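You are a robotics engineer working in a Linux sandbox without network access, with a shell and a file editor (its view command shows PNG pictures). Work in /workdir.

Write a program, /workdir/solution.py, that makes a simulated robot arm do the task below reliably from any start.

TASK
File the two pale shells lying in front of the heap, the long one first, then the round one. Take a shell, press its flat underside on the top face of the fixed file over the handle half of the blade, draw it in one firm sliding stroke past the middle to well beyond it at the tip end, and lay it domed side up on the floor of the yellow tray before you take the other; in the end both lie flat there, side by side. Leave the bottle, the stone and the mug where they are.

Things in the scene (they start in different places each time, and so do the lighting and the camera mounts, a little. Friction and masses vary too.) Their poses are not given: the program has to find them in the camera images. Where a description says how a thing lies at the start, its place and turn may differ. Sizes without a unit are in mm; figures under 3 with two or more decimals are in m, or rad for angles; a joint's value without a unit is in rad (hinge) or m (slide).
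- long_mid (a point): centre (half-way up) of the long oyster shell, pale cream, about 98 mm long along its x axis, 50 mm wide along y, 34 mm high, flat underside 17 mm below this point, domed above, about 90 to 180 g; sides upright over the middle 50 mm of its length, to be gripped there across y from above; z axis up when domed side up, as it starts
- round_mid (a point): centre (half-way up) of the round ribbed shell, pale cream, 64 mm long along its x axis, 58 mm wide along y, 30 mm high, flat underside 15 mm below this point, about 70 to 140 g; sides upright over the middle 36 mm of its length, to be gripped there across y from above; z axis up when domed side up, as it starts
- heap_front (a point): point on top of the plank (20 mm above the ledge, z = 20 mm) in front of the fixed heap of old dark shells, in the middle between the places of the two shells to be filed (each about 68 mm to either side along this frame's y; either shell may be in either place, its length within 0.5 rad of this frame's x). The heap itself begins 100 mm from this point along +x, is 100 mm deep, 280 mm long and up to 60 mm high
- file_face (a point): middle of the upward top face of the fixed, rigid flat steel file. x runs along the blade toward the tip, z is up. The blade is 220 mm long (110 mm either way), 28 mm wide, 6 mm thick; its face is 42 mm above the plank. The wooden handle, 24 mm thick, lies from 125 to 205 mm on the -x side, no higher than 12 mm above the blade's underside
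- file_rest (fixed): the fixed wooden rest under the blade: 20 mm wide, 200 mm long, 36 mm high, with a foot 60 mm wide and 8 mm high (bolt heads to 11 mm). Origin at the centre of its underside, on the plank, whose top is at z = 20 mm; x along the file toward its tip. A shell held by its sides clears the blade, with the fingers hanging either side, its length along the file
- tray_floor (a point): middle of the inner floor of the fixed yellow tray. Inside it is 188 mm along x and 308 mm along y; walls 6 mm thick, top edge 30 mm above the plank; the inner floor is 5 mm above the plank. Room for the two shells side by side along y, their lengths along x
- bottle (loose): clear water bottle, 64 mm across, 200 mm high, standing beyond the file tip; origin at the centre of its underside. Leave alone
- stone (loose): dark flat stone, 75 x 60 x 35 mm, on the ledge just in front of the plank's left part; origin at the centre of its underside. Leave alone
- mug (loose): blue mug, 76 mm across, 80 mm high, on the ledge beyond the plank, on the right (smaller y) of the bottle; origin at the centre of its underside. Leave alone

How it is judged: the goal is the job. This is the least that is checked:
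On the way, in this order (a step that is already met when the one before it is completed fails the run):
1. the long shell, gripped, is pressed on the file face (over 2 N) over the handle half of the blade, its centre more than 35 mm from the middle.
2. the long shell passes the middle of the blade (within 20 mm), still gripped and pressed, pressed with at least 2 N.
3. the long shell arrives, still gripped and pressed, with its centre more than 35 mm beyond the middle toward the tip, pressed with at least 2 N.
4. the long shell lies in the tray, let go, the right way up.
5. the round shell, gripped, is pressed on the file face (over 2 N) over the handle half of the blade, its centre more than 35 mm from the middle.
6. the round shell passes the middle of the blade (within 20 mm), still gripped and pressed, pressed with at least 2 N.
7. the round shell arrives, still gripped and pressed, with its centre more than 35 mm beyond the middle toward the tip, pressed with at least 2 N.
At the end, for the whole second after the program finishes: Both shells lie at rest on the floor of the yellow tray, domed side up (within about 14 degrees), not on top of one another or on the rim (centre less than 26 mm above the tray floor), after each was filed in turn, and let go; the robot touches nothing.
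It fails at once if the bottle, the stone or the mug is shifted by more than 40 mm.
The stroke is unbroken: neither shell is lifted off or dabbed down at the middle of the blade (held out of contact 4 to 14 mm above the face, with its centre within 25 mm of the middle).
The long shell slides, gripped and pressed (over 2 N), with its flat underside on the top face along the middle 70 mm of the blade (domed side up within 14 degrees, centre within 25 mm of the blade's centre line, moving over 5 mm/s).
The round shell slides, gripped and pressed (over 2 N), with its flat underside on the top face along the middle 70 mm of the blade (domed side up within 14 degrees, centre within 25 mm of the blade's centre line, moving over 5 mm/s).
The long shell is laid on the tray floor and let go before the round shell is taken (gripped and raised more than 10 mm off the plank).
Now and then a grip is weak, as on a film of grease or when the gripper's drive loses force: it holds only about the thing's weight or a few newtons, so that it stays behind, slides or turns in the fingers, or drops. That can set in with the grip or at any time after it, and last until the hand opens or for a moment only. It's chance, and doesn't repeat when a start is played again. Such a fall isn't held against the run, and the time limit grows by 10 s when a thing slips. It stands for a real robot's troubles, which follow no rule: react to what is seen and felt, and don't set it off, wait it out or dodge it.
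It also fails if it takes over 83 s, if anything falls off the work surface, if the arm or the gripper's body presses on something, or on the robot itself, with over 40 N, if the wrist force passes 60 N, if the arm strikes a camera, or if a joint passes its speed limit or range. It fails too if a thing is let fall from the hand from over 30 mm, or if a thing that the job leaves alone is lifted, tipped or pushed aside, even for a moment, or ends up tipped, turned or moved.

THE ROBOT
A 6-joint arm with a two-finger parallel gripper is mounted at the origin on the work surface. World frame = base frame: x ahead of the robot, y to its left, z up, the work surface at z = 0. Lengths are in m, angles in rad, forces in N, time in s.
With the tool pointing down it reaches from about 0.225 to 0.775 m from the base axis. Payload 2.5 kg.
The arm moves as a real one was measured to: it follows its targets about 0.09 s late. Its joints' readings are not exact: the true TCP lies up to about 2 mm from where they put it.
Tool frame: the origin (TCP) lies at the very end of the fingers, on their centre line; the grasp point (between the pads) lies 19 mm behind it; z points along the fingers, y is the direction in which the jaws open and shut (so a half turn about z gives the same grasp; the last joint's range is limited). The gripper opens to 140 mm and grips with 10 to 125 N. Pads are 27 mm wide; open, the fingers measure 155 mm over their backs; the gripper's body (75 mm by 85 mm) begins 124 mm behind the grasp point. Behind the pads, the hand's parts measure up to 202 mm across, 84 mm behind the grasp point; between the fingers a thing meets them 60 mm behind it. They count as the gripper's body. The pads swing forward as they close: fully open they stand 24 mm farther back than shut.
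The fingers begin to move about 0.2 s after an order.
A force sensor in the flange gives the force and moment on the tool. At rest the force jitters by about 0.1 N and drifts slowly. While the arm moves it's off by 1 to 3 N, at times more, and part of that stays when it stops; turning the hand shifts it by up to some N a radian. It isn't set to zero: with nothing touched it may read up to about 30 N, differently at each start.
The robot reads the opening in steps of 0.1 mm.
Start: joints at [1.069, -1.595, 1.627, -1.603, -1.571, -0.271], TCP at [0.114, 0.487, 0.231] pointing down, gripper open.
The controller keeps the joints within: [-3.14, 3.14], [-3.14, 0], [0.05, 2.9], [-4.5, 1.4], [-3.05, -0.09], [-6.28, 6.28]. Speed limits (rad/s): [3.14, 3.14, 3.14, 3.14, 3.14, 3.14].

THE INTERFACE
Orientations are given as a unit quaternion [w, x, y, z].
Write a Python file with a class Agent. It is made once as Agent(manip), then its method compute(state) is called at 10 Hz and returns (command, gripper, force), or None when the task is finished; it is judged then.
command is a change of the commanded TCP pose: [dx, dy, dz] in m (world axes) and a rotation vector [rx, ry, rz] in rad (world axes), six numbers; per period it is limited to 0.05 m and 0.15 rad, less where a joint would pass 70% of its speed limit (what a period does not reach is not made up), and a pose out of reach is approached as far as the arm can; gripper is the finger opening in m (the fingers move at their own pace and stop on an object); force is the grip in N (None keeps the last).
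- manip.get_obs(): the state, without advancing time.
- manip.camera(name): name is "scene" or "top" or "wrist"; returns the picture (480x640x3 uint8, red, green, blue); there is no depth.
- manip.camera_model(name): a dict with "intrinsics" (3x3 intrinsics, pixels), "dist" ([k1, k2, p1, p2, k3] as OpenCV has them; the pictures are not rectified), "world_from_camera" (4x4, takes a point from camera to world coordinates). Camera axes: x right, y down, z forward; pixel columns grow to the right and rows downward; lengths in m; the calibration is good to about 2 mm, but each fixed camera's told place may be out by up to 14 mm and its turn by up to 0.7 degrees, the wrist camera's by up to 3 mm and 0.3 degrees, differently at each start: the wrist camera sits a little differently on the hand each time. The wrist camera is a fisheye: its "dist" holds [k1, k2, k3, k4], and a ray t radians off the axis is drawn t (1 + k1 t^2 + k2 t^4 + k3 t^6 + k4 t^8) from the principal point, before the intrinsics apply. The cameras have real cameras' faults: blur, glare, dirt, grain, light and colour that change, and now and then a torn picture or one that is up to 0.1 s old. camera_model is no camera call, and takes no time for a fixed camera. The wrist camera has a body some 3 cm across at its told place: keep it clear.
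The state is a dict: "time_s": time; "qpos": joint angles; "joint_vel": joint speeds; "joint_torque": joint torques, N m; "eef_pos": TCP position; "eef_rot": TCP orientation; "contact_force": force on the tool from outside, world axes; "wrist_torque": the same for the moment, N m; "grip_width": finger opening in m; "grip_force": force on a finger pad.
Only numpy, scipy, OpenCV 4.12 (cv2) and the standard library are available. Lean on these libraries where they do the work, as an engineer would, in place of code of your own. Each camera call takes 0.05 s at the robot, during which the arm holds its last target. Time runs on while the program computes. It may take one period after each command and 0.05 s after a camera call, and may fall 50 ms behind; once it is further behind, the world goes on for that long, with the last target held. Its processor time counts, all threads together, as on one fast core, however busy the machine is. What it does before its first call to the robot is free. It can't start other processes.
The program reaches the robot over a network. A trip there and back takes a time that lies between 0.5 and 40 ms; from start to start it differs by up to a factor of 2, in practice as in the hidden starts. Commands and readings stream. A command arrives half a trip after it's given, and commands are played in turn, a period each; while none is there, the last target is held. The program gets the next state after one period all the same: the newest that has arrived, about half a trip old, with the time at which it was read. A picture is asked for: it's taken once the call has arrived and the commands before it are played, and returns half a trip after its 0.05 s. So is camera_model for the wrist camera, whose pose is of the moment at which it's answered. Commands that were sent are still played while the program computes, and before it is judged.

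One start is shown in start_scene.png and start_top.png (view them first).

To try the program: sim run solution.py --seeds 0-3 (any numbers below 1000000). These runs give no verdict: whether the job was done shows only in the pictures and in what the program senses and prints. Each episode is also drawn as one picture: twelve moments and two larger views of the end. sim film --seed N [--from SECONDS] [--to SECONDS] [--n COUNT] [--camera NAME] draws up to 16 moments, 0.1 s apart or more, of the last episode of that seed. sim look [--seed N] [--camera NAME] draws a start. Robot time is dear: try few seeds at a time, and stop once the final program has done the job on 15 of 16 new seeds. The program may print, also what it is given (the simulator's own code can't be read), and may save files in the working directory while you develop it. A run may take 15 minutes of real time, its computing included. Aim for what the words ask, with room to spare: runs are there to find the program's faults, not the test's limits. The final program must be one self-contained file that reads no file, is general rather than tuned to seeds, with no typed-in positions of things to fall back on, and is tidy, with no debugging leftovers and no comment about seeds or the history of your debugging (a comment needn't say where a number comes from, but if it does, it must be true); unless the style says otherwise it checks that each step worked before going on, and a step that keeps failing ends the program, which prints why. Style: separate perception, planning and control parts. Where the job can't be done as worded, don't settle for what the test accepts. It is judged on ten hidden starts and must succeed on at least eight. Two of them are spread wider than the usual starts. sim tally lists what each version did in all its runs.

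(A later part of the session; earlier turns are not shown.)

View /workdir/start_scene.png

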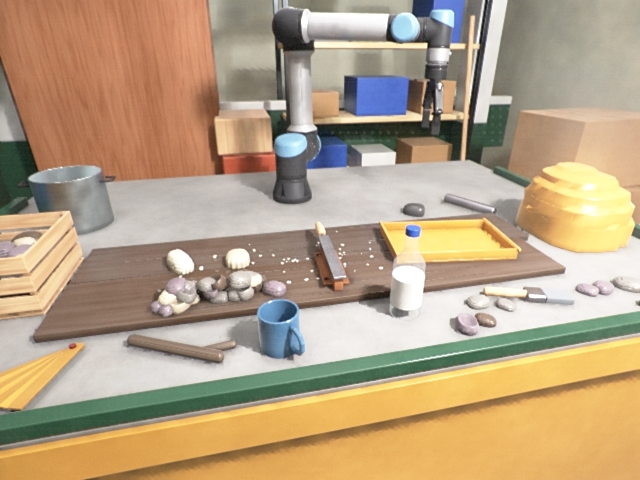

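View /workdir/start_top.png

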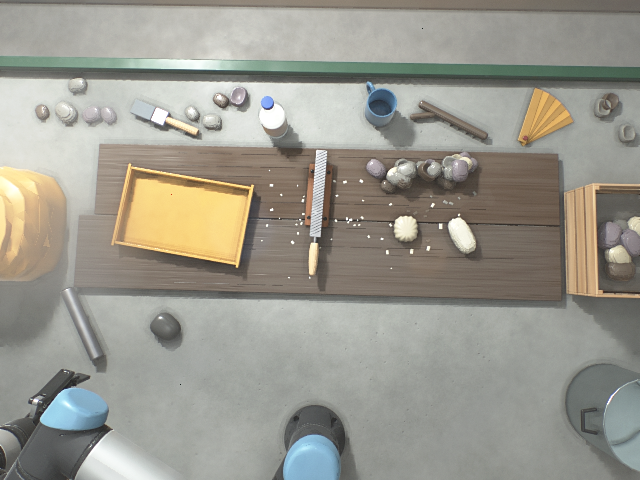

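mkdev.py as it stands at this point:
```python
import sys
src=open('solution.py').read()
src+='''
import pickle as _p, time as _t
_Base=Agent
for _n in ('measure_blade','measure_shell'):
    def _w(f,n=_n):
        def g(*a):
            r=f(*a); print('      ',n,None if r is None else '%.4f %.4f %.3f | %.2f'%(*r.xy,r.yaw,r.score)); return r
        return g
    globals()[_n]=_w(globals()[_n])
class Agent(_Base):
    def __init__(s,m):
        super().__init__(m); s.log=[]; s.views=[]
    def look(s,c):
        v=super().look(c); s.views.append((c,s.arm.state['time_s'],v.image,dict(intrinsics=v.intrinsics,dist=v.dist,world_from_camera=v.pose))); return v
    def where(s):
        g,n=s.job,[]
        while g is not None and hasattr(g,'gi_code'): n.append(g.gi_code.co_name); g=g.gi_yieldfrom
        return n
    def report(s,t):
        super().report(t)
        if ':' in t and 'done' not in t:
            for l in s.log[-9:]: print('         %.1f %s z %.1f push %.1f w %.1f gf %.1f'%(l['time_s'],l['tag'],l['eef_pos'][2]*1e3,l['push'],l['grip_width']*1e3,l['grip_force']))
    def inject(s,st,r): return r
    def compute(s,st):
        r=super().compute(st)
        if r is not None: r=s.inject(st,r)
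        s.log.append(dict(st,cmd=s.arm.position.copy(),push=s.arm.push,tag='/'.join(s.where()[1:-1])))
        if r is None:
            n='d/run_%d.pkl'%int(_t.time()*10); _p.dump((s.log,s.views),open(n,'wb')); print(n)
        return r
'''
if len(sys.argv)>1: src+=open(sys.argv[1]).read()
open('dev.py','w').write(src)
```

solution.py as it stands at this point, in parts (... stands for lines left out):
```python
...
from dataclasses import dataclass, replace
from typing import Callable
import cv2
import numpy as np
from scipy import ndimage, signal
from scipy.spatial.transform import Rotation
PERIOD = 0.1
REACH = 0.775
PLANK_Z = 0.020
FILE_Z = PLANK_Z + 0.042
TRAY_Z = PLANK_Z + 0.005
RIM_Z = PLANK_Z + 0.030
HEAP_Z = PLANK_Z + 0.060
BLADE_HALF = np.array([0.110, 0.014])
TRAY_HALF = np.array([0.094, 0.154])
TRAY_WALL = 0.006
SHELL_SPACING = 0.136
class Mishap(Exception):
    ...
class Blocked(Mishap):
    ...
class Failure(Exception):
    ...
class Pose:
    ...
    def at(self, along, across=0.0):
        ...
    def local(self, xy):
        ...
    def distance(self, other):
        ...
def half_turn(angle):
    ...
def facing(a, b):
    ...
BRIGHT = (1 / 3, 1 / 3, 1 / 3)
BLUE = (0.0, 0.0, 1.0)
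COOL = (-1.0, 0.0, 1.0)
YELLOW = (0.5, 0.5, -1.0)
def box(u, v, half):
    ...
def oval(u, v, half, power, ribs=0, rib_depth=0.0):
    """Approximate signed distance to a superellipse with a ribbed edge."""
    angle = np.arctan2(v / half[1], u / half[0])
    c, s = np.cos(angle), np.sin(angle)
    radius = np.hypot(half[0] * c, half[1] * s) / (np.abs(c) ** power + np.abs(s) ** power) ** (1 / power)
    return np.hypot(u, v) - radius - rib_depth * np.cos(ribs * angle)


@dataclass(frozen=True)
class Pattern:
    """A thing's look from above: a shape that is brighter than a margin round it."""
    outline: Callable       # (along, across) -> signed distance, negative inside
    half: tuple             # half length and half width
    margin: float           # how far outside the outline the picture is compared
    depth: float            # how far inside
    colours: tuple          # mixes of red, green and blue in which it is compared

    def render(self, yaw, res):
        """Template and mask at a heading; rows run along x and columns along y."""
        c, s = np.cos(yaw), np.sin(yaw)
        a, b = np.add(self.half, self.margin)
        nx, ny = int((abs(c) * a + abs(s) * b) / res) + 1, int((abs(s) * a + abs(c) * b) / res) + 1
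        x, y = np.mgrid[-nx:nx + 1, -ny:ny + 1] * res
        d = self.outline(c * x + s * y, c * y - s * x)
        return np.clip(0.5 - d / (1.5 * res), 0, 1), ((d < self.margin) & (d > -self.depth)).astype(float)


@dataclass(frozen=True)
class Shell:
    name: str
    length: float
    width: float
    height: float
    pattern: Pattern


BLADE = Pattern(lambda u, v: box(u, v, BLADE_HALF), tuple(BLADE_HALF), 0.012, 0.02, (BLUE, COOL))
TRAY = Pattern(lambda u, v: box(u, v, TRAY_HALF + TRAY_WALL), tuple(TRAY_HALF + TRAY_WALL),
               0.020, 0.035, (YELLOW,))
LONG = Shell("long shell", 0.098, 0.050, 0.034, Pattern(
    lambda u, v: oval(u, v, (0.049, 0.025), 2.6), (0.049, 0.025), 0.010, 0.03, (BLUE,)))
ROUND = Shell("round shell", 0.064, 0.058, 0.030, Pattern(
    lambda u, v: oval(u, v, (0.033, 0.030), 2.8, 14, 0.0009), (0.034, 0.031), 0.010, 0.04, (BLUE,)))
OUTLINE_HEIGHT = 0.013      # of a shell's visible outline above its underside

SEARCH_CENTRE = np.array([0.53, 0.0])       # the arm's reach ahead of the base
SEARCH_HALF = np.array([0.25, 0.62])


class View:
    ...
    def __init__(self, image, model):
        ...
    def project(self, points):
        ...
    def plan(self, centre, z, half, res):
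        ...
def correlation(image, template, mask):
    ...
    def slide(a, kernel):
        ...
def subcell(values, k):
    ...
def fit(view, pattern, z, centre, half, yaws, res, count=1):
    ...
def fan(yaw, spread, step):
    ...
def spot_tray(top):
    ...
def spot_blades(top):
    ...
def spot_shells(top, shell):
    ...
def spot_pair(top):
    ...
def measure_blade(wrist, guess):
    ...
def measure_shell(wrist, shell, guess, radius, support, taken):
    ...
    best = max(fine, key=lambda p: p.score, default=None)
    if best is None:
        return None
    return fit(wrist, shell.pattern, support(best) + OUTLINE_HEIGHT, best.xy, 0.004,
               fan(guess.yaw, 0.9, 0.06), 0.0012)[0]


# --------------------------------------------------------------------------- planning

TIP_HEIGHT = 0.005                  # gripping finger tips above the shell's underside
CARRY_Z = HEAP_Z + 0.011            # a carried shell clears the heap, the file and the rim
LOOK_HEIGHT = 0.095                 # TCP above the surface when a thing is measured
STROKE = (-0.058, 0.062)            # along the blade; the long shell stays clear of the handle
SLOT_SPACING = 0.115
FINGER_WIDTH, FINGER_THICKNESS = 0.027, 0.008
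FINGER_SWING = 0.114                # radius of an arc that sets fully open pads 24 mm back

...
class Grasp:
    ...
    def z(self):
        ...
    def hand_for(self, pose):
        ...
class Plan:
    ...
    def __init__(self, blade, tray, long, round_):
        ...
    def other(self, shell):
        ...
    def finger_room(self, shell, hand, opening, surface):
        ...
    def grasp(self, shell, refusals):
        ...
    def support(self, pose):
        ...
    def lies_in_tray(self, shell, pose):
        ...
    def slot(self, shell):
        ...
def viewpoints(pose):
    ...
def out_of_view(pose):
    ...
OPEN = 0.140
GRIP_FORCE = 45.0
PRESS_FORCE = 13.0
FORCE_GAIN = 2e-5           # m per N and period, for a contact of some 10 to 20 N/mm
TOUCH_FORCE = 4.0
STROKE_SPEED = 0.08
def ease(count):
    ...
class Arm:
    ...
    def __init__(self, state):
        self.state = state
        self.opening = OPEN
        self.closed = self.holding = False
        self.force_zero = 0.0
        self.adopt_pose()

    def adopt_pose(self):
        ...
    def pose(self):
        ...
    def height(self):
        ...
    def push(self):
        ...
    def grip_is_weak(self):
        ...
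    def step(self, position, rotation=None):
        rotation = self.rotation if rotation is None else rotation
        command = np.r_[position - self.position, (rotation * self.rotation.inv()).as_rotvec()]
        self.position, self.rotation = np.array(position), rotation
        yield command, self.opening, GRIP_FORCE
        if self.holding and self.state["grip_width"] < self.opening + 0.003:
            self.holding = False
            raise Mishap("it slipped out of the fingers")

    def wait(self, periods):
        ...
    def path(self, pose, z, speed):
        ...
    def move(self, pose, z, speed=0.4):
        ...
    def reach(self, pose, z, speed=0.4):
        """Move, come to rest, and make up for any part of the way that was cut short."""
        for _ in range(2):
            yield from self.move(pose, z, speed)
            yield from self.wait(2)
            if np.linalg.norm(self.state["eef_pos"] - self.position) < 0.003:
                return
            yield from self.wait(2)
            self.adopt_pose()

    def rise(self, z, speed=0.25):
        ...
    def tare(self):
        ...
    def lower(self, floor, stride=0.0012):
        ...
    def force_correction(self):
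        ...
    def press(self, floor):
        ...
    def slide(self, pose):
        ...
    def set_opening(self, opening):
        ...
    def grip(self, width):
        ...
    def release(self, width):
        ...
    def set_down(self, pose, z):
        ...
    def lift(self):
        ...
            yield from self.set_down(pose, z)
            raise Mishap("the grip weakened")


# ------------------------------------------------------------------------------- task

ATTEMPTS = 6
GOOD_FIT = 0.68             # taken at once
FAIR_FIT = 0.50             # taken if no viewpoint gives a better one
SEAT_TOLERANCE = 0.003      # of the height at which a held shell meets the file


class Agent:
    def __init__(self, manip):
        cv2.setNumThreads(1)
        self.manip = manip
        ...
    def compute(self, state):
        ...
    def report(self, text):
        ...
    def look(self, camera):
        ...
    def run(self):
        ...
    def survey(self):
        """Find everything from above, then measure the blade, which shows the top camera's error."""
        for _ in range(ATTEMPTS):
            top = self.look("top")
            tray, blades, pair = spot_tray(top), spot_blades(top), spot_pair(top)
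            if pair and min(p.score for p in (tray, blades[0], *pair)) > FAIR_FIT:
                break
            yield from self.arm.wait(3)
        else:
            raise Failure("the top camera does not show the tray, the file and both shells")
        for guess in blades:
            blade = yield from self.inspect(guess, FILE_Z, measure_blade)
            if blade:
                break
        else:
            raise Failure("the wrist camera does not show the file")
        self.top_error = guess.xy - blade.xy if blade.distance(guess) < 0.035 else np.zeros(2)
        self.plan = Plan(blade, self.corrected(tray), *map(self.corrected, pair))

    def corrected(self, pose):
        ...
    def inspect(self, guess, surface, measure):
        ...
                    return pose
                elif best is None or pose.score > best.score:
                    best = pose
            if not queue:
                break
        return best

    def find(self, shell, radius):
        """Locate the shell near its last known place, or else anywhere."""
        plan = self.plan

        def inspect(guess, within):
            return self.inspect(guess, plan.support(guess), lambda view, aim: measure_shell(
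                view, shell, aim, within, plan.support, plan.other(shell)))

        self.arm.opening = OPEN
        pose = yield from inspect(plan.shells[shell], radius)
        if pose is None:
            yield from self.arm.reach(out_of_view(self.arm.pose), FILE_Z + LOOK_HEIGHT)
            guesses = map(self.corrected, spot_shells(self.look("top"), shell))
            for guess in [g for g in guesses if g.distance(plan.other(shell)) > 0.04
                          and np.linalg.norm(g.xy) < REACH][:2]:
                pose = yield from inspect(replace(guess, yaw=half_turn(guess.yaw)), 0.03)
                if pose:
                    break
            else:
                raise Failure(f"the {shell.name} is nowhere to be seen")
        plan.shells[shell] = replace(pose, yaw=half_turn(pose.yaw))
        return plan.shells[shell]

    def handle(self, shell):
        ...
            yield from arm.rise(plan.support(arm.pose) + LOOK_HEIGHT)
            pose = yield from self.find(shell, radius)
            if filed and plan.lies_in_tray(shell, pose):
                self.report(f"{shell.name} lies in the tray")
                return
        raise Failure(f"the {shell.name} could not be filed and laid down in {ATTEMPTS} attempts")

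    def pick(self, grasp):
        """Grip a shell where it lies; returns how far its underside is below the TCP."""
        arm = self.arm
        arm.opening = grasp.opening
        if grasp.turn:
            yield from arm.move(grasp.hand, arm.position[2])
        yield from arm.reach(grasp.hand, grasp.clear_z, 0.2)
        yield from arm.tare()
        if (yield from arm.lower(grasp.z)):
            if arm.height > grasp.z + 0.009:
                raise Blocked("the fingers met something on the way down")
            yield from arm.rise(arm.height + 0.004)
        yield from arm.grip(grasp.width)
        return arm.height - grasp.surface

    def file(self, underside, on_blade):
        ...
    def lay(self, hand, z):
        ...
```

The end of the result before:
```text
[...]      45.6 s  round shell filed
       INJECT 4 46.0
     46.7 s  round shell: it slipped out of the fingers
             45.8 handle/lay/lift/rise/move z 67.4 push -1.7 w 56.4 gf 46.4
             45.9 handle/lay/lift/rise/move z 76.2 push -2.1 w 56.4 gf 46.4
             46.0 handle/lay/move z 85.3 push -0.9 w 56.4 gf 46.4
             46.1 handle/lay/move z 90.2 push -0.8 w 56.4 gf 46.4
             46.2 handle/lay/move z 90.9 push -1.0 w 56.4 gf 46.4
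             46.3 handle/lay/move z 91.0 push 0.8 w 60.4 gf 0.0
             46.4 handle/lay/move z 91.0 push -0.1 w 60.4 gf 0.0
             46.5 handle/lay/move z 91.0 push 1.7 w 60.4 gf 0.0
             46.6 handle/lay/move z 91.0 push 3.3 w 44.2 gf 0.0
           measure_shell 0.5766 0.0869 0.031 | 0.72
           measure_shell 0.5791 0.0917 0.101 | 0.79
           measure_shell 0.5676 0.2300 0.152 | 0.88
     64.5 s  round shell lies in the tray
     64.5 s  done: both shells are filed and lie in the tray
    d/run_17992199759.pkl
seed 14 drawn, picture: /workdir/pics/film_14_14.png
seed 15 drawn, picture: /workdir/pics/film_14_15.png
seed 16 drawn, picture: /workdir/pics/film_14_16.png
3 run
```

```bash
cd /workdir; python3 - <<'E'
import pickle,cv2,numpy as np
im=[]
for f,idx in (('17992199730',[-5,-4,-3,-2,-1,-6]),('17992199745',[-3,-2,-1]),('17992199759',[-3,-2,-1])):
    v=pickle.load(open(f'd/run_{f}.pkl','rb'))[1]; im+=[cv2.putText(v[i][2][...,::-1].copy(),'%.1f'%v[i][1],(5,25),0,1,(0,0,255),2) for i in idx]
cv2.imwrite('m.png',np.vstack([np.hstack(im[i:i+3]) for i in range(0,len(im),3)]))
E
```

View /workdir/m.png

View /workdir/pics/film_14_14.png

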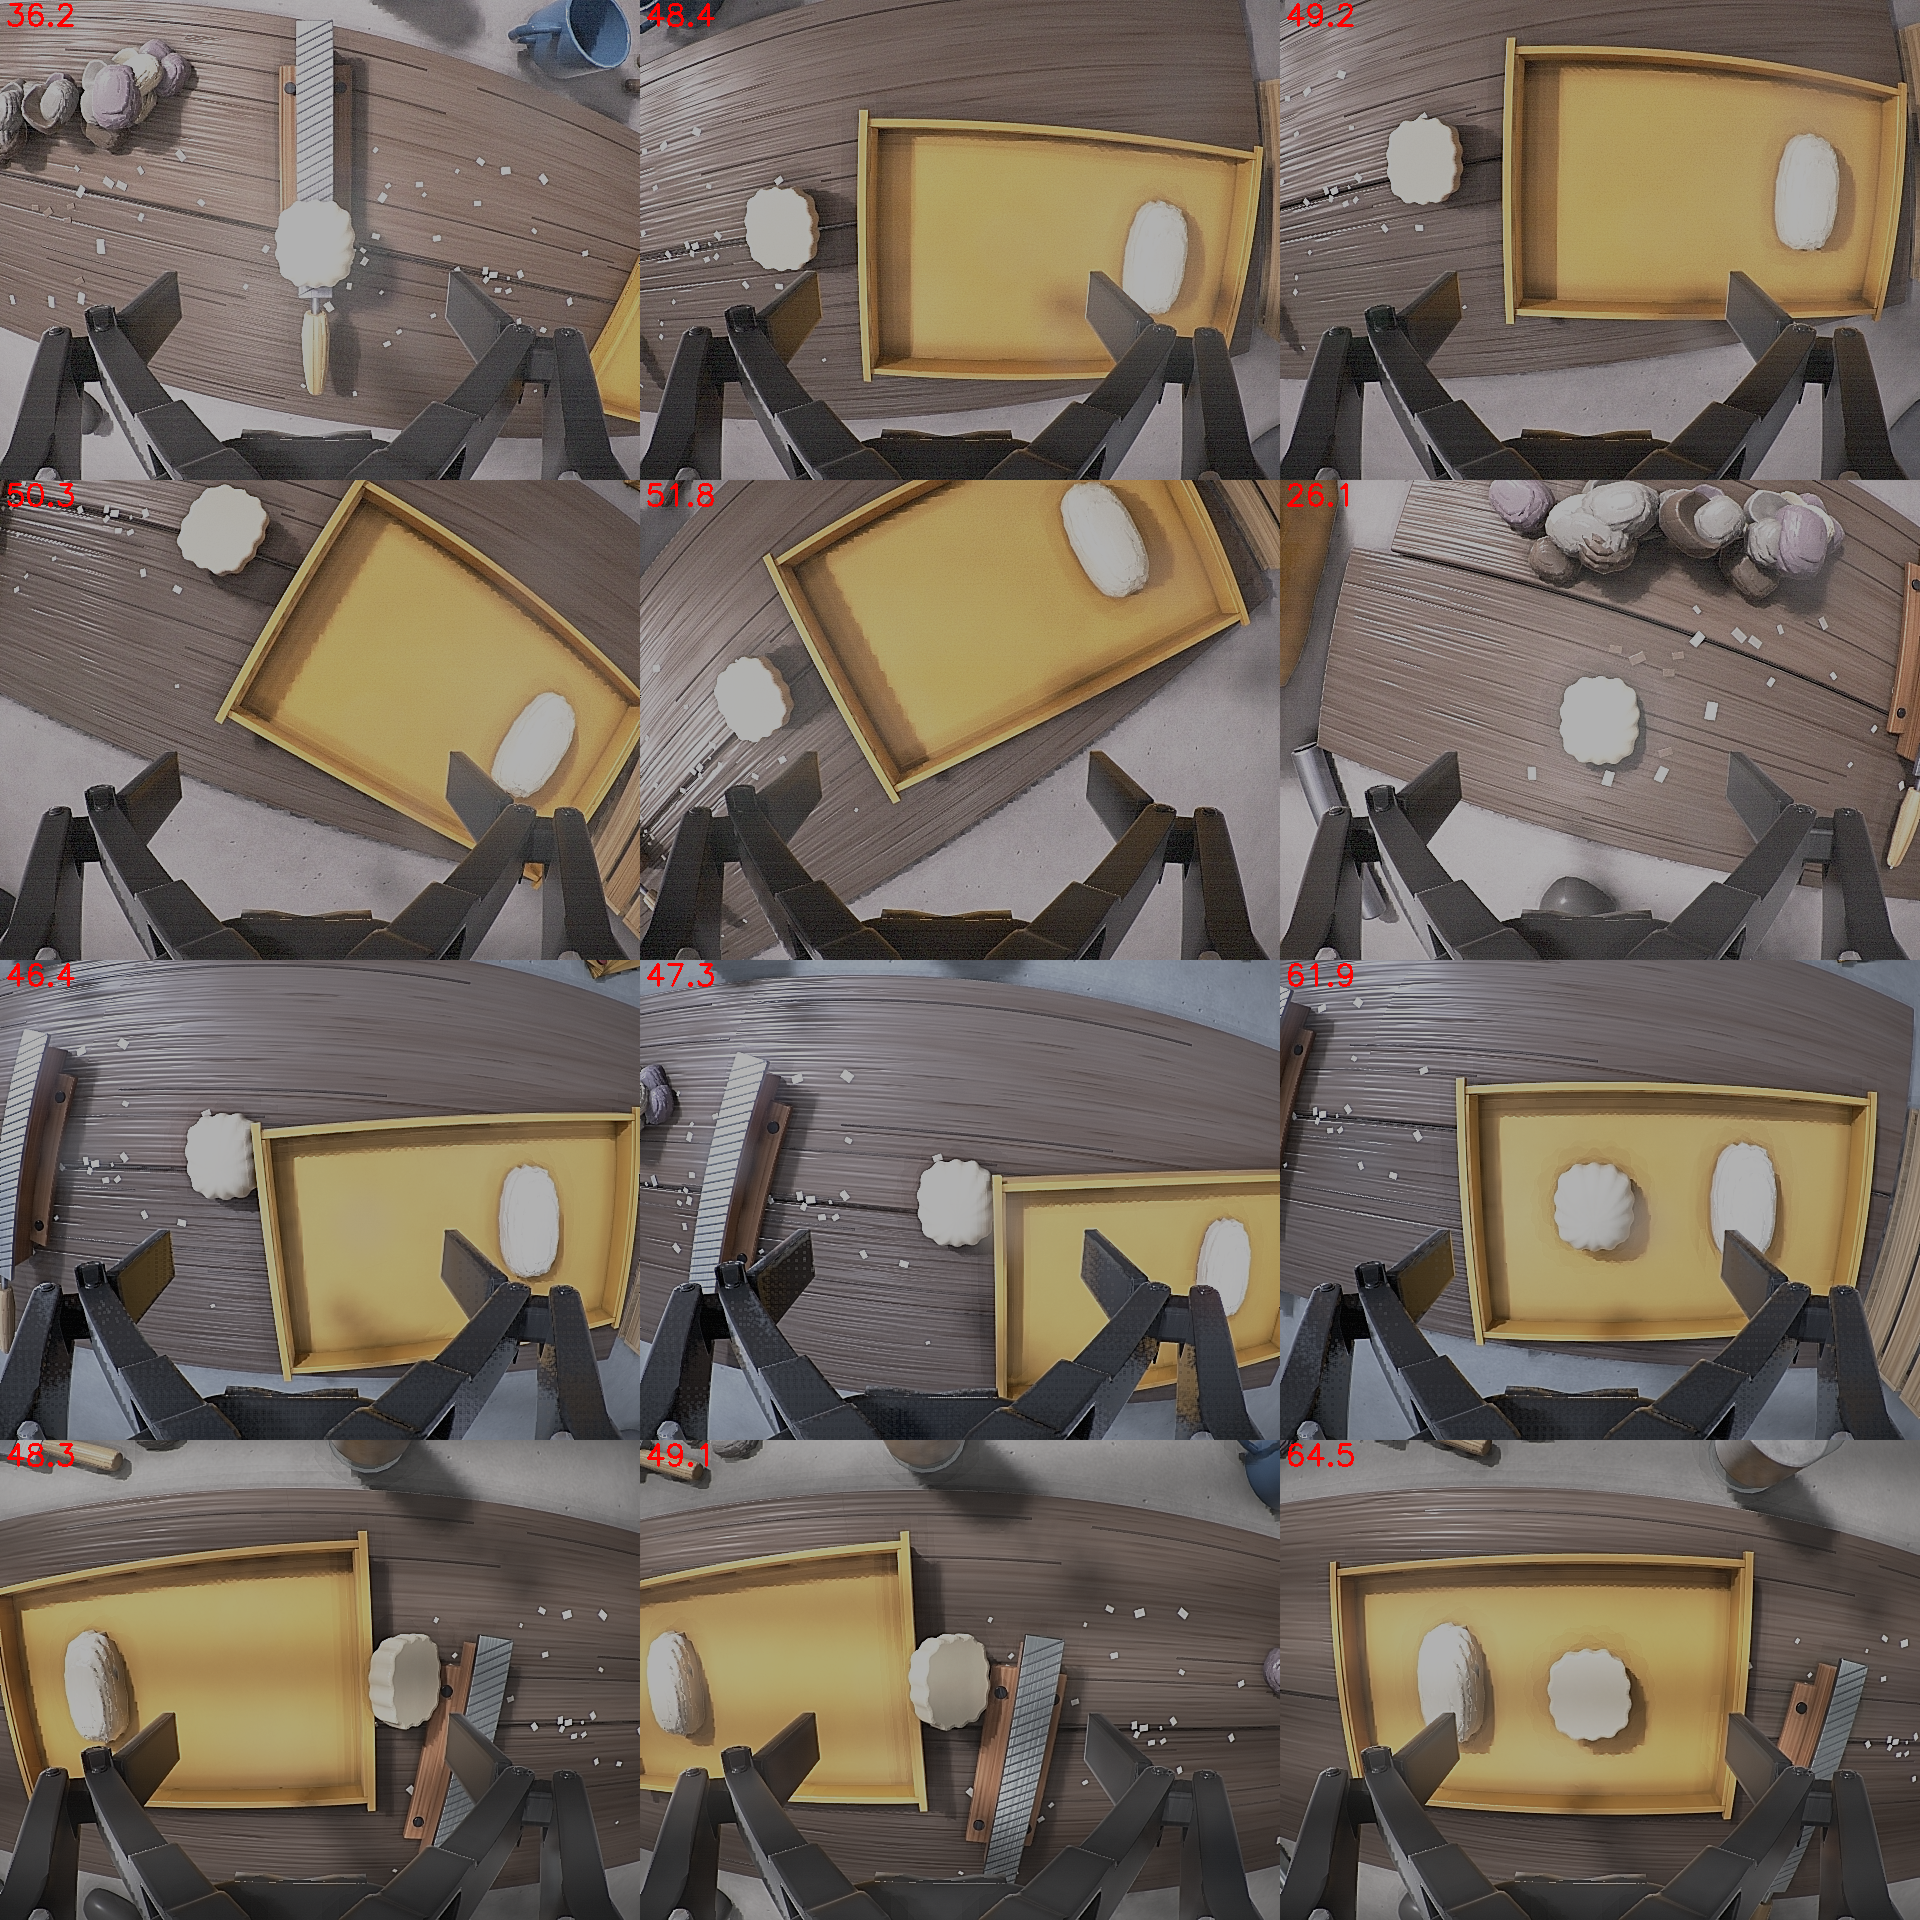

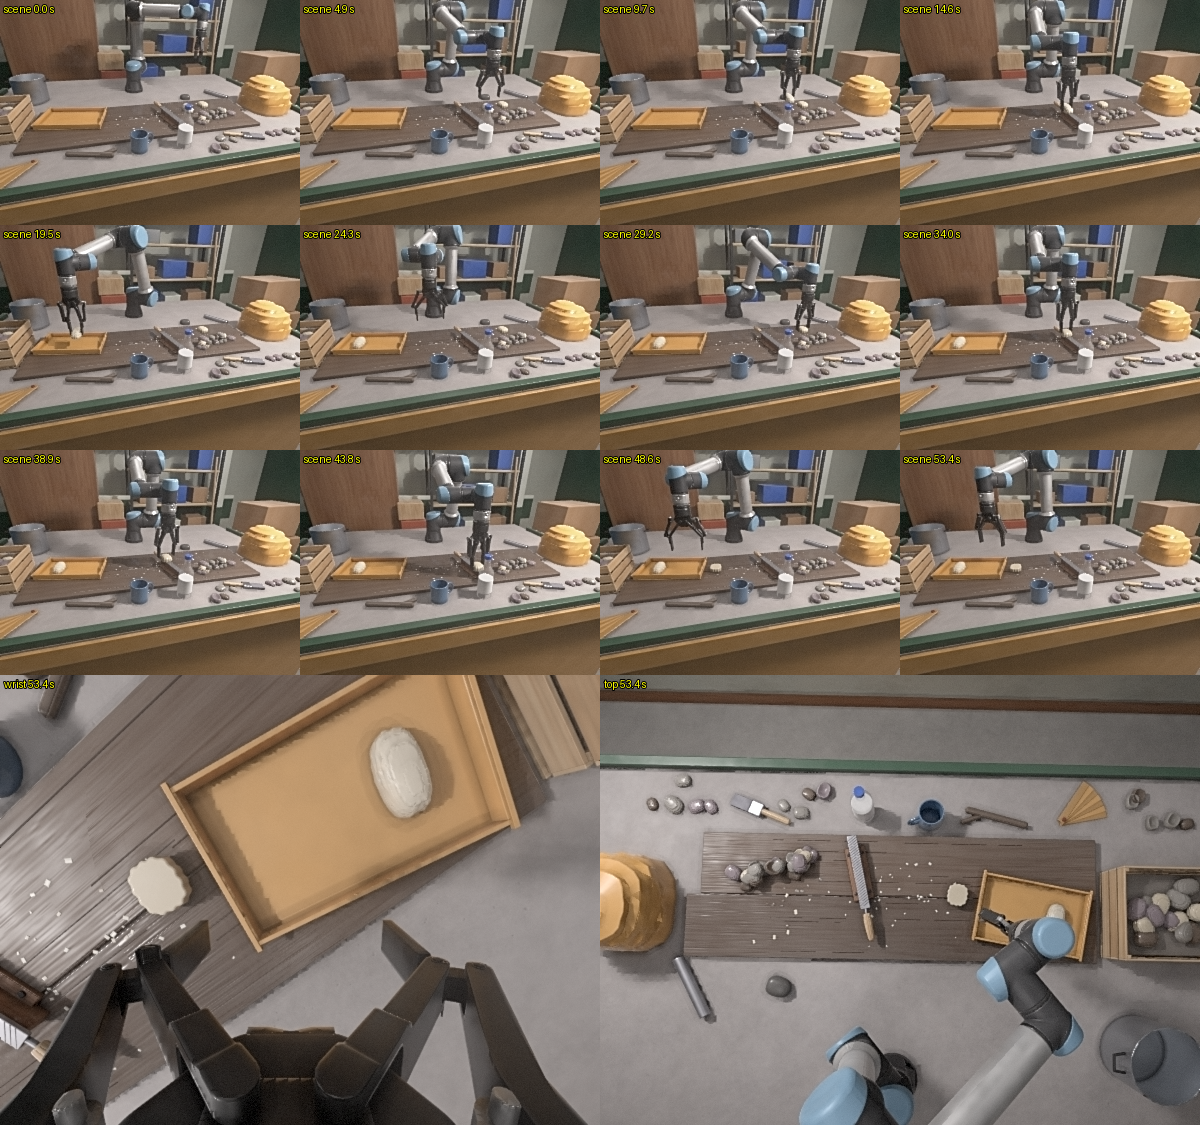

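```bash
cd /workdir; cat > t4.py <<'E'
from solution import *
import pickle,glob
for f in sorted(glob.glob('d/run_*')):
    log,views=pickle.load(open(f,'rb'))
    for c,t,im,cm in views:
        if c!='wrist':continue
        l=min(log,key=lambda l:abs(l['time_s']-t)); v=View(im,cm); z=l['eef_pos'][2]-LOOK_HEIGHT
        if abs(z-TRAY_Z)>.001 and f[-8:-4] not in('9730','9759'): continue
        a=Arm(l).pose
        r=[(fit(v,s.pattern,z+.013,a.xy,.02,fan(a.yaw,.6,.1),.0015)[0],s) for s in (LONG,ROUND)]
        p,s=max(r,key=lambda x:x[0].score)
        if p.score<.65: continue
        sc=[fit(v,s.pattern,z+h,p.xy,.008,fan(p.yaw,.06,.03),.001)[0].score for h in (0,.008,.013,.02,.026,.032,.04)]
        print(f[-8:-4],'%.1f %.3f'%(t,z),s.name,np.round(sc,3),np.argmax(sc))
E
python3 t4.py
```

```text
5274 23.6 0.025 long shell [0.829 0.802 0.782 0.751 0.725 0.701 0.669] 0
5274 45.2 0.025 round shell [0.816 0.787 0.766 0.739 0.716 0.694 0.664] 0
5313 25.7 0.025 long shell [0.918 0.912 0.9   0.87  0.838 0.809 0.771] 0
5313 46.5 0.025 round shell [0.888 0.872 0.854 0.819 0.785 0.754 0.716] 0
5484 30.2 0.025 long shell [0.9   0.882 0.867 0.829 0.793 0.763 0.722] 0
5484 50.7 0.025 round shell [0.882 0.859 0.836 0.792 0.754 0.719 0.677] 0
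9730 4.3 0.020 long shell [0.917 0.912 0.903 0.858 0.816 0.783 0.74 ] 0
9730 22.5 0.025 long shell [0.905 0.891 0.877 0.845 0.813 0.78  0.741] 0
9730 26.1 0.020 round shell [0.927 0.927 0.907 0.867 0.831 0.794 0.748] 0
9730 36.2 0.062 round shell [0.819 0.812 0.798 0.772 0.745 0.719 0.695] 0
9745 23.1 0.025 long shell [0.903 0.891 0.878 0.842 0.803 0.768 0.714] 0
9745 47.3 0.025 round shell [0.861 0.853 0.835 0.803 0.773 0.745 0.712] 0
9745 61.9 0.025 round shell [0.93  0.919 0.902 0.865 0.826 0.785 0.733] 0
9759 5.1 0.020 long shell [0.912 0.913 0.908 0.877 0.839 0.805 0.761] 1
9759 22.7 0.025 long shell [0.915 0.89  0.868 0.83  0.795 0.76  0.708] 0
9759 26.2 0.020 round shell [0.941 0.951 0.943 0.91  0.872 0.837 0.797] 1
9759 37.7 0.062 round shell [0.811 0.792 0.77  0.737 0.712 0.697 0.664] 0
9759 49.1 0.025 round shell [0.748 0.785 0.8   0.809 0.807 0.791 0.758] 3
9759 64.5 0.025 round shell [0.79  0.851 0.884 0.911 0.911 0.891 0.848] 3
```

```bash
cd /workdir; python3 - <<'E'
s=open('solution.py').read()
def rep(a,b):
    global s
    assert s.count(a)==1,a
    s=s.replace(a,b)
def between(a,b,new):
    global s
    i=s.index(a); j=s.index(b,i) if b else len(s)
    s=s[:i]+new+s[j:]
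rep('OUTLINE_HEIGHT = 0.013','OUTLINE_HEIGHT = 0.007')
rep('''

# --------------------------------------------------------------------------- planning
''','''

def is_upturned(wrist, shell, pose, surface):
    """Whether the outline's size puts it at the shell's top, as when the flat side is up."""
    low, high = (fit(wrist, shell.pattern, surface + height, pose.xy, 0.008, [pose.yaw], 0.001)[0].score
                 for height in (OUTLINE_HEIGHT, shell.height - 0.004))
    return high > low + 0.02


# --------------------------------------------------------------------------- planning
''')
rep('''        self.adopt_pose()

    def adopt_pose''','''        self.last_felt = self.pose      # where the hand was when it last felt what it held
        self.adopt_pose()

    def adopt_pose''')
rep('''        if self.holding and self.state["grip_width"] <''','''        if not self.holding or self.state["grip_force"] > 0.5:
            self.last_felt = self.pose
        if self.holding and self.state["grip_width"] <''')
rep('''GOOD_FIT = 0.68             # taken at once
FAIR_FIT = 0.50             # taken if no viewpoint gives a better one
''','''GOOD_FIT = 0.70             # taken at once
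FAIR_FIT = 0.55             # taken where the thing is expected, if no viewpoint gives a better one
''')
rep('< 0.035 else np.zeros(2)','< 0.042 else np.zeros(2)')
rep("blades[0], *pair)) > FAIR_FIT","blades[0], *pair)) > 0.45")
between('    def find(self','    def pick(self','''    def find(self, shell, astray=False):
        """Locate the shell near its last known place, or else anywhere.

        A shell that went astray is sought farther off and must be seen more clearly there.
        """
        plan = self.plan

        def inspect(guess, radius):
            return self.inspect(guess, plan.support(guess), lambda view, aim: measure_shell(
                view, shell, aim, radius, plan.support, plan.other(shell)))

        self.arm.opening = OPEN
        pose = yield from inspect(plan.shells[shell], 0.09 if astray else 0.035)
        if pose is None or (astray and pose.score < GOOD_FIT):
            yield from self.arm.reach(out_of_view(self.arm.pose), FILE_Z + LOOK_HEIGHT)
            guesses = map(self.corrected, spot_shells(self.look("top"), shell))
            for guess in [g for g in guesses if g.distance(plan.other(shell)) > 0.04
                          and np.linalg.norm(g.xy) < REACH][:2]:
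                pose = yield from inspect(replace(guess, yaw=half_turn(guess.yaw)), 0.035)
                if pose:
                    break
            else:
                raise Failure(f"the {shell.name} is nowhere to be seen")
        plan.shells[shell] = replace(pose, yaw=half_turn(pose.yaw))
        return plan.shells[shell]

    def handle(self, shell):
        """File one shell and lay it in the tray, fetching it anew after each mishap."""
        arm, plan = self.arm, self.plan
        filed, slipped, refusals = False, False, 0
        home = yield from self.find(shell)
        grasp = plan.grasp(shell, refusals)
        for _ in range(ATTEMPTS):
            astray = False
            try:
                underside = yield from self.pick(grasp)
                refusals = 0
                if grasp.turn and not filed:
                    self.report(f"{shell.name}: moving it by its ends to where its sides are free")
                    yield from self.lay(grasp.hand_for(home), plan.support(home) + underside)
                else:
                    if not filed:
                        underside = yield from self.file(underside, grasp.surface == FILE_Z)
                        filed = True
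                        self.report(f"{shell.name} filed")
                    yield from self.lay(grasp.hand_for(plan.slot(shell)), TRAY_Z + underside)
            except Blocked as mishap:
                self.report(f"{shell.name}: {mishap}")
                refusals += 1
            except Mishap as mishap:
                self.report(f"{shell.name}: {mishap}")
                astray = slipped = True
            plan.shells[shell] = replace(arm.last_felt, yaw=arm.last_felt.yaw - grasp.turn)
            yield from arm.release(grasp.width)
            yield from arm.rise(max(plan.support(arm.pose), plan.support(plan.shells[shell])) + LOOK_HEIGHT)
            pose = yield from self.find(shell, astray)
            grasp = plan.grasp(shell, refusals)
            if slipped and not grasp.turn and is_upturned(self.look("wrist"), shell, pose, grasp.surface):
                raise Failure(f"the {shell.name} fell on its dome, and I have no way to turn it back")
            if filed and plan.lies_in_tray(shell, pose):
                self.report(f"{shell.name} lies in the tray")
                return
        raise Failure(f"the {shell.name} could not be filed and laid down in {ATTEMPTS} attempts")

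''')
open('solution.py','w').write(s)
E
cat > inj2.py <<'E'
class Agent(Agent):
    k=0;left=0
    def conds(s,w,a,b,t):
        return ['file' in w and 'reach' in w and abs(b[1])<0.30 and abs(b[1])>0.2 or 'file' in w and 'lift' in w and a.height>.06,
         'slide' in w and b[0]>-0.02,
         'lay' in w and 'move' in w and 'lift' not in w and abs(t[1])<0.17,
         'file' in w and 'reach' in w and abs(b[1])<0.2]
    def inject(s,st,r):
        if s.plan is None: return r
        a=s.arm; c=s.conds(s.where(),a,s.plan.blade.local(a.pose.xy),s.plan.tray.local(a.pose.xy))
        if s.left==0 and a.holding and s.k<len(c) and c[s.k]:
            print('   INJECT',s.k,'%.1f'%st['time_s']); s.k+=1; s.left=2; s.w=st['grip_width']+0.003
        if s.left:
            s.left-=1; return r[0],s.w,r[2]
        return r
E
sed -i 's/s.log\[-9:\]/s.log[-6:]/' mkdev.py; python3 mkdev.py inj2.py; sim run dev.py --seeds 20-22
```

```text
seed 20: ran (71.57 s, 2.39 s of it while the program computed)
  peaks (forces smoothed over 0.04 s; joint_speed as a share of its limit): {'wrist_N': 18.84, 'joint_speed': 0.43}
  printed:
           measure_blade 0.5077 -0.0363 0.010 | 0.86
           measure_shell 0.4531 0.2523 0.123 | 0.88
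       INJECT 0 10.8
     11.4 s  long shell: it slipped out of the fingers
             10.8 handle/file/lift/rise/move z 71.8 push -1.2 w 48.5 gf 46.1
             10.9 handle/file/reach/move z 84.3 push -0.5 w 48.5 gf 46.1
             11.0 handle/file/reach/move z 90.1 push -1.0 w 48.5 gf 46.1
             11.1 handle/file/reach/move z 91.0 push -0.9 w 51.5 gf 0.2
             11.2 handle/file/reach/move z 91.0 push 1.2 w 51.5 gf 0.0
             11.3 handle/file/reach/move z 91.0 push 0.5 w 35.3 gf 0.0
           measure_shell 0.4427 0.2562 0.602 | 0.86
       INJECT 1 24.6
     24.9 s  long shell: it slipped during the stroke
             24.4 handle/file/slide z 64.4 push 12.1 w 48.5 gf 46.7
             24.4 handle/file/slide z 64.4 push 12.7 w 48.5 gf 46.7
             24.6 handle/file/slide z 64.4 push 13.0 w 48.5 gf 46.7
             24.6 handle/file/slide z 64.4 push 12.0 w 48.5 gf 46.7
             24.8 handle/file/slide z 64.4 push 12.8 w 48.5 gf 46.7
             24.9 handle/file/slide z 64.4 push 12.0 w 48.5 gf 46.7
           measure_shell 0.5104 -0.0343 0.013 | 0.81
     35.8 s  long shell filed
       INJECT 2 37.0
     37.6 s  long shell: it slipped out of the fingers
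             37.0 handle/lay/move z 90.9 push -0.1 w 48.5 gf 46.1
             37.1 handle/lay/move z 90.9 push -0.5 w 48.5 gf 46.1
             37.2 handle/lay/move z 90.9 push -1.5 w 48.5 gf 46.1
             37.3 handle/lay/move z 91.0 push 0.7 w 51.5 gf 0.0
             37.4 handle/lay/move z 91.0 push -0.5 w 51.5 gf 0.0
             37.5 handle/lay/move z 91.0 push -0.0 w 35.3 gf 0.0
           measure_shell 0.4994 -0.2908 -0.087 | 0.83
           measure_shell 0.4991 -0.2893 -0.106 | 0.86
     40.1 s  long shell lies in the tray
           measure_shell 0.4226 0.1248 -0.226 | 0.87
       INJECT 3 47.3
     47.9 s  round shell: it slipped out of the fingers
             47.3 handle/file/reach/move z 84.2 push -1.1 w 56.4 gf 46.3
             47.4 handle/file/reach/move z 90.1 push -0.1 w 56.4 gf 46.3
             47.5 handle/file/reach/move z 91.0 push -2.0 w 56.4 gf 46.3
             47.6 handle/file/reach/move z 91.0 push -0.2 w 59.3 gf 0.1
             47.7 handle/file/reach/move z 91.0 push 0.5 w 59.3 gf 0.0
             47.8 handle/file/reach/move z 91.0 push -0.9 w 43.2 gf 0.0
           measure_shell 0.4297 0.0944 -0.352 | 0.86
     61.9 s  round shell filed
           measure_shell 0.4896 -0.3858 -0.091 | 0.86
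     69.9 s  round shell lies in the tray
     69.9 s  done: both shells are filed and lie in the tray
    d/run_17992201950.pkl
seed 21: stopped at 93.01 s: out of time (93.01 s, 2.48 s of it while the program computed)
  peaks (forces smoothed over 0.04 s; joint_speed as a share of its limit): {'wrist_N': 18.38, 'joint_speed': 0.55}
  printed:
           measure_blade 0.4619 0.0267 -0.248 | 0.71
           measure_shell 0.4310 0.3191 -0.687 | 0.82
       INJECT 0 10.1
     10.7 s  long shell: it slipped out of the fingers
             10.1 handle/file/lift/rise/move z 73.0 push -1.8 w 48.5 gf 46.0
             10.2 handle/file/reach/move z 85.1 push -0.3 w 48.5 gf 46.0
             10.3 handle/file/reach/move z 90.3 push -0.3 w 48.5 gf 46.0
             10.4 handle/file/reach/move z 91.0 push 0.1 w 51.5 gf 0.2
             10.5 handle/file/reach/move z 91.0 push 0.2 w 51.5 gf 0.0
             10.6 handle/file/reach/move z 91.0 push -1.4 w 33.3 gf 0.0
           measure_shell 0.4422 0.3157 -1.279 | 0.83
     24.3 s  long shell: it gave way when pressed on the file
             23.7 handle/file/press z 62.3 push 5.2 w 48.8 gf 41.0
             23.8 handle/file/press z 62.2 push 5.6 w 48.8 gf 41.0
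             23.9 handle/file/press z 62.0 push 5.5 w 48.8 gf 41.0
             24.0 handle/file/press z 61.9 push 5.9 w 48.8 gf 41.0
             24.1 handle/file/press z 61.7 push 5.7 w 48.8 gf 41.0
             24.2 handle/file/press z 61.6 push 5.8 w 48.8 gf 41.0
           measure_shell 0.4054 0.0426 -0.212 | 0.71
       INJECT 1 32.7
     33.0 s  long shell: it slipped during the stroke
             32.4 handle/file/slide z 64.4 push 12.6 w 48.5 gf 46.7
             32.5 handle/file/slide z 64.4 push 11.4 w 48.5 gf 46.7
             32.6 handle/file/slide z 64.4 push 11.3 w 48.5 gf 46.7
             32.7 handle/file/slide z 64.4 push 14.3 w 48.5 gf 46.7
             32.8 handle/file/slide z 64.4 push 14.1 w 48.5 gf 46.7
             32.9 handle/file/slide z 64.5 push 13.1 w 48.5 gf 46.7
           measure_shell 0.4654 0.0278 -0.242 | 0.75
     40.7 s  long shell: it slipped during the stroke
             40.1 handle/file/slide z 64.4 push 9.1 w 48.5 gf 47.0
             40.2 handle/file/slide z 64.3 push 9.6 w 48.5 gf 47.0
             40.3 handle/file/slide z 64.3 push 10.6 w 48.5 gf 47.1
             40.4 handle/file/slide z 64.3 push 11.5 w 48.5 gf 47.1
             40.5 handle/file/slide z 64.3 push 11.1 w 48.5 gf 47.1
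             40.6 handle/file/slide z 64.2 push 4.4 w 48.5 gf 46.8
           measure_shell 0.4168 0.0401 -0.220 | 0.74
     50.6 s  long shell filed
       INJECT 2 51.8
     52.4 s  long shell: it slipped out of the fingers
             51.8 handle/lay/move z 91.0 push 0.4 w 48.5 gf 46.0
             51.9 handle/lay/move z 91.0 push -1.2 w 48.5 gf 46.0
             52.0 handle/lay/move z 91.0 push -0.3 w 48.5 gf 46.0
             52.1 handle/lay/move z 91.0 push 1.0 w 51.5 gf 0.0
             52.2 handle/lay/move z 91.0 push -0.3 w 51.5 gf 0.0
             52.3 handle/lay/move z 91.0 push 0.1 w 33.3 gf 0.0
           measure_shell 0.5454 -0.2143 -0.026 | 0.79
           measure_shell 0.5449 -0.2128 -0.052 | 0.82
     55.0 s  long shell lies in the tray
           measure_shell 0.4833 0.4406 -0.481 | 0.74
       INJECT 3 64.3
     64.9 s  round shell: it slipped out of the fingers
             64.3 handle/file/reach/move z 91.1 push -1.4 w 56.4 gf 47.1
             64.4 handle/file/reach/move z 91.1 push -1.3 w 56.4 gf 47.1
             64.5 handle/file/reach/move z 91.0 push -1.8 w 56.4 gf 47.1
             64.6 handle/file/reach/move z 91.1 push -2.3 w 59.3 gf 0.0
             64.7 handle/file/reach/move z 91.1 push -1.0 w 59.3 gf 0.0
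             64.8 handle/file/reach/move z 91.1 push -1.5 w 41.2 gf 0.0
           measure_shell 0.4081 0.1017 -0.289 | 0.87
           measure_shell 0.4091 0.1032 -0.295 | 0.81
     73.5 s  round shell: moving it by its ends to where its sides are free
             72.9 handle/pick/lower/wait z 21.8 push 0.1 w 90.2 gf 0.0
             73.0 handle/pick/grip/set_opening/wait z 21.1 push -0.0 w 90.2 gf 0.0
             73.1 handle/pick/grip/set_opening/wait z 21.0 push -0.1 w 90.2 gf 0.0
             73.2 handle/pick/grip/set_opening/wait z 21.0 push -0.1 w 90.2 gf 0.0
             73.3 handle/pick/grip/set_opening/wait z 21.0 push -0.4 w 72.0 gf 0.0
             73.4 handle/pick/grip/set_opening/wait z 21.3 push 5.4 w 57.9 gf 46.4
           measure_shell 0.4803 0.4423 -0.477 | 0.84
seed 22: stopped at 93.01 s: out of time (93.01 s, 2.0 s of it while the program computed)
  peaks (forces smoothed over 0.04 s; joint_speed as a share of its limit): {'wrist_N': 18.0, 'joint_speed': 0.44}
  printed:
           measure_blade 0.5706 0.0030 0.091 | 0.84
           measure_shell 0.4596 0.2742 0.313 | 0.84
       INJECT 0 10.1
     10.7 s  long shell: it slipped out of the fingers
             10.1 handle/file/lift/rise/move z 70.6 push -0.4 w 48.5 gf 45.6
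             10.2 handle/file/reach/move z 83.6 push -1.1 w 48.5 gf 45.6
             10.3 handle/file/reach/move z 89.9 push -0.3 w 48.5 gf 45.6
             10.4 handle/file/reach/move z 91.0 push -0.5 w 51.5 gf 0.0
             10.5 handle/file/reach/move z 91.0 push -0.3 w 51.5 gf 0.0
             10.6 handle/file/reach/move z 91.0 push -1.0 w 37.4 gf 0.0
           measure_shell 0.4652 0.2792 -0.340 | 0.86
       INJECT 1 24.2
     24.5 s  long shell: it slipped during the stroke
             23.9 handle/file/slide z 64.4 push 12.7 w 48.5 gf 47.0
             24.0 handle/file/slide z 64.4 push 13.2 w 48.5 gf 47.1
             24.1 handle/file/slide z 64.4 push 12.3 w 48.5 gf 47.1
             24.2 handle/file/slide z 64.4 push 12.3 w 48.5 gf 47.1
             24.3 handle/file/slide z 64.4 push 11.7 w 48.5 gf 47.1
             24.4 handle/file/slide z 64.4 push 12.3 w 48.5 gf 47.1
           measure_shell 0.5728 0.0045 0.100 | 0.77
     35.4 s  long shell filed
       INJECT 2 36.9
     37.5 s  long shell: it slipped out of the fingers
             36.9 handle/lay/move z 90.9 push -1.0 w 48.5 gf 46.2
             37.0 handle/lay/move z 90.9 push -1.0 w 48.5 gf 46.2
             37.0 handle/lay/move z 90.9 push 0.6 w 48.5 gf 46.2
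             37.1 handle/lay/move z 91.0 push -0.0 w 51.5 gf 0.0
             37.2 handle/lay/move z 91.0 push 0.1 w 51.5 gf 0.0
             37.4 handle/lay/move z 91.0 push 0.5 w 37.4 gf 0.0
           measure_shell 0.5465 -0.2975 -0.077 | 0.87
           measure_shell 0.5471 -0.2959 -0.117 | 0.81
     40.0 s  long shell lies in the tray
           measure_shell 0.4181 0.3997 0.257 | 0.85
       INJECT 3 49.5
     50.1 s  round shell: it slipped out of the fingers
             49.5 handle/file/reach/move z 91.0 push -0.7 w 56.4 gf 46.8
             49.6 handle/file/reach/move z 91.0 push -1.4 w 56.4 gf 46.8
             49.7 handle/file/reach/move z 91.0 push 0.2 w 56.4 gf 46.8
             49.8 handle/file/reach/move z 91.0 push -0.1 w 59.3 gf 0.0
             49.9 handle/file/reach/move z 91.0 push 1.9 w 59.3 gf 0.0
             50.0 handle/file/reach/move z 91.0 push -0.3 w 45.3 gf 0.0
           measure_shell 0.4850 0.0621 0.123 | 0.89
           measure_shell 0.4851 0.0637 0.113 | 0.85
     58.8 s  round shell: moving it by its ends to where its sides are free
             58.2 handle/pick/lower/wait z 22.0 push -0.8 w 90.2 gf 0.0
             58.3 handle/pick/grip/set_opening/wait z 21.1 push -0.5 w 90.2 gf 0.0
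             58.4 handle/pick/grip/set_opening/wait z 21.0 push -0.1 w 90.2 gf 0.0
             58.5 handle/pick/grip/set_opening/wait z 21.0 push -0.0 w 90.2 gf 0.0
             58.6 handle/pick/grip/set_opening/wait z 21.0 push -0.4 w 76.1 gf 0.0
             58.7 handle/pick/grip/set_opening/wait z 21.4 push 6.9 w 57.9 gf 47.1
           measure_shell 0.4137 0.3978 0.270 | 0.84
     77.8 s  round shell: the grip weakened
             77.2 handle/file/lift/set_down/lower z 23.8 push 0.1 w 57.4 gf 16.9
             77.3 handle/file/lift/set_down/lower z 22.6 push 0.2 w 57.4 gf 16.9
             77.4 handle/file/lift/set_down/lower z 21.4 push 0.1 w 57.4 gf 16.9
             77.5 handle/file/lift/set_down/lower z 20.4 push 2.2 w 57.4 gf 17.0
             77.6 handle/file/lift/set_down/lower z 19.3 push 2.3 w 57.4 gf 16.9
             77.7 handle/file/lift/set_down/lower z 18.2 push 7.8 w 57.5 gf 18.1
           measure_shell 0.4141 0.3982 0.272 | 0.84
seed 20 drawn, picture: /workdir/pics/film_17_20.png
seed 21 drawn, picture: /workdir/pics/film_17_21.png
seed 22 drawn, picture: /workdir/pics/film_17_22.png
3 run
```

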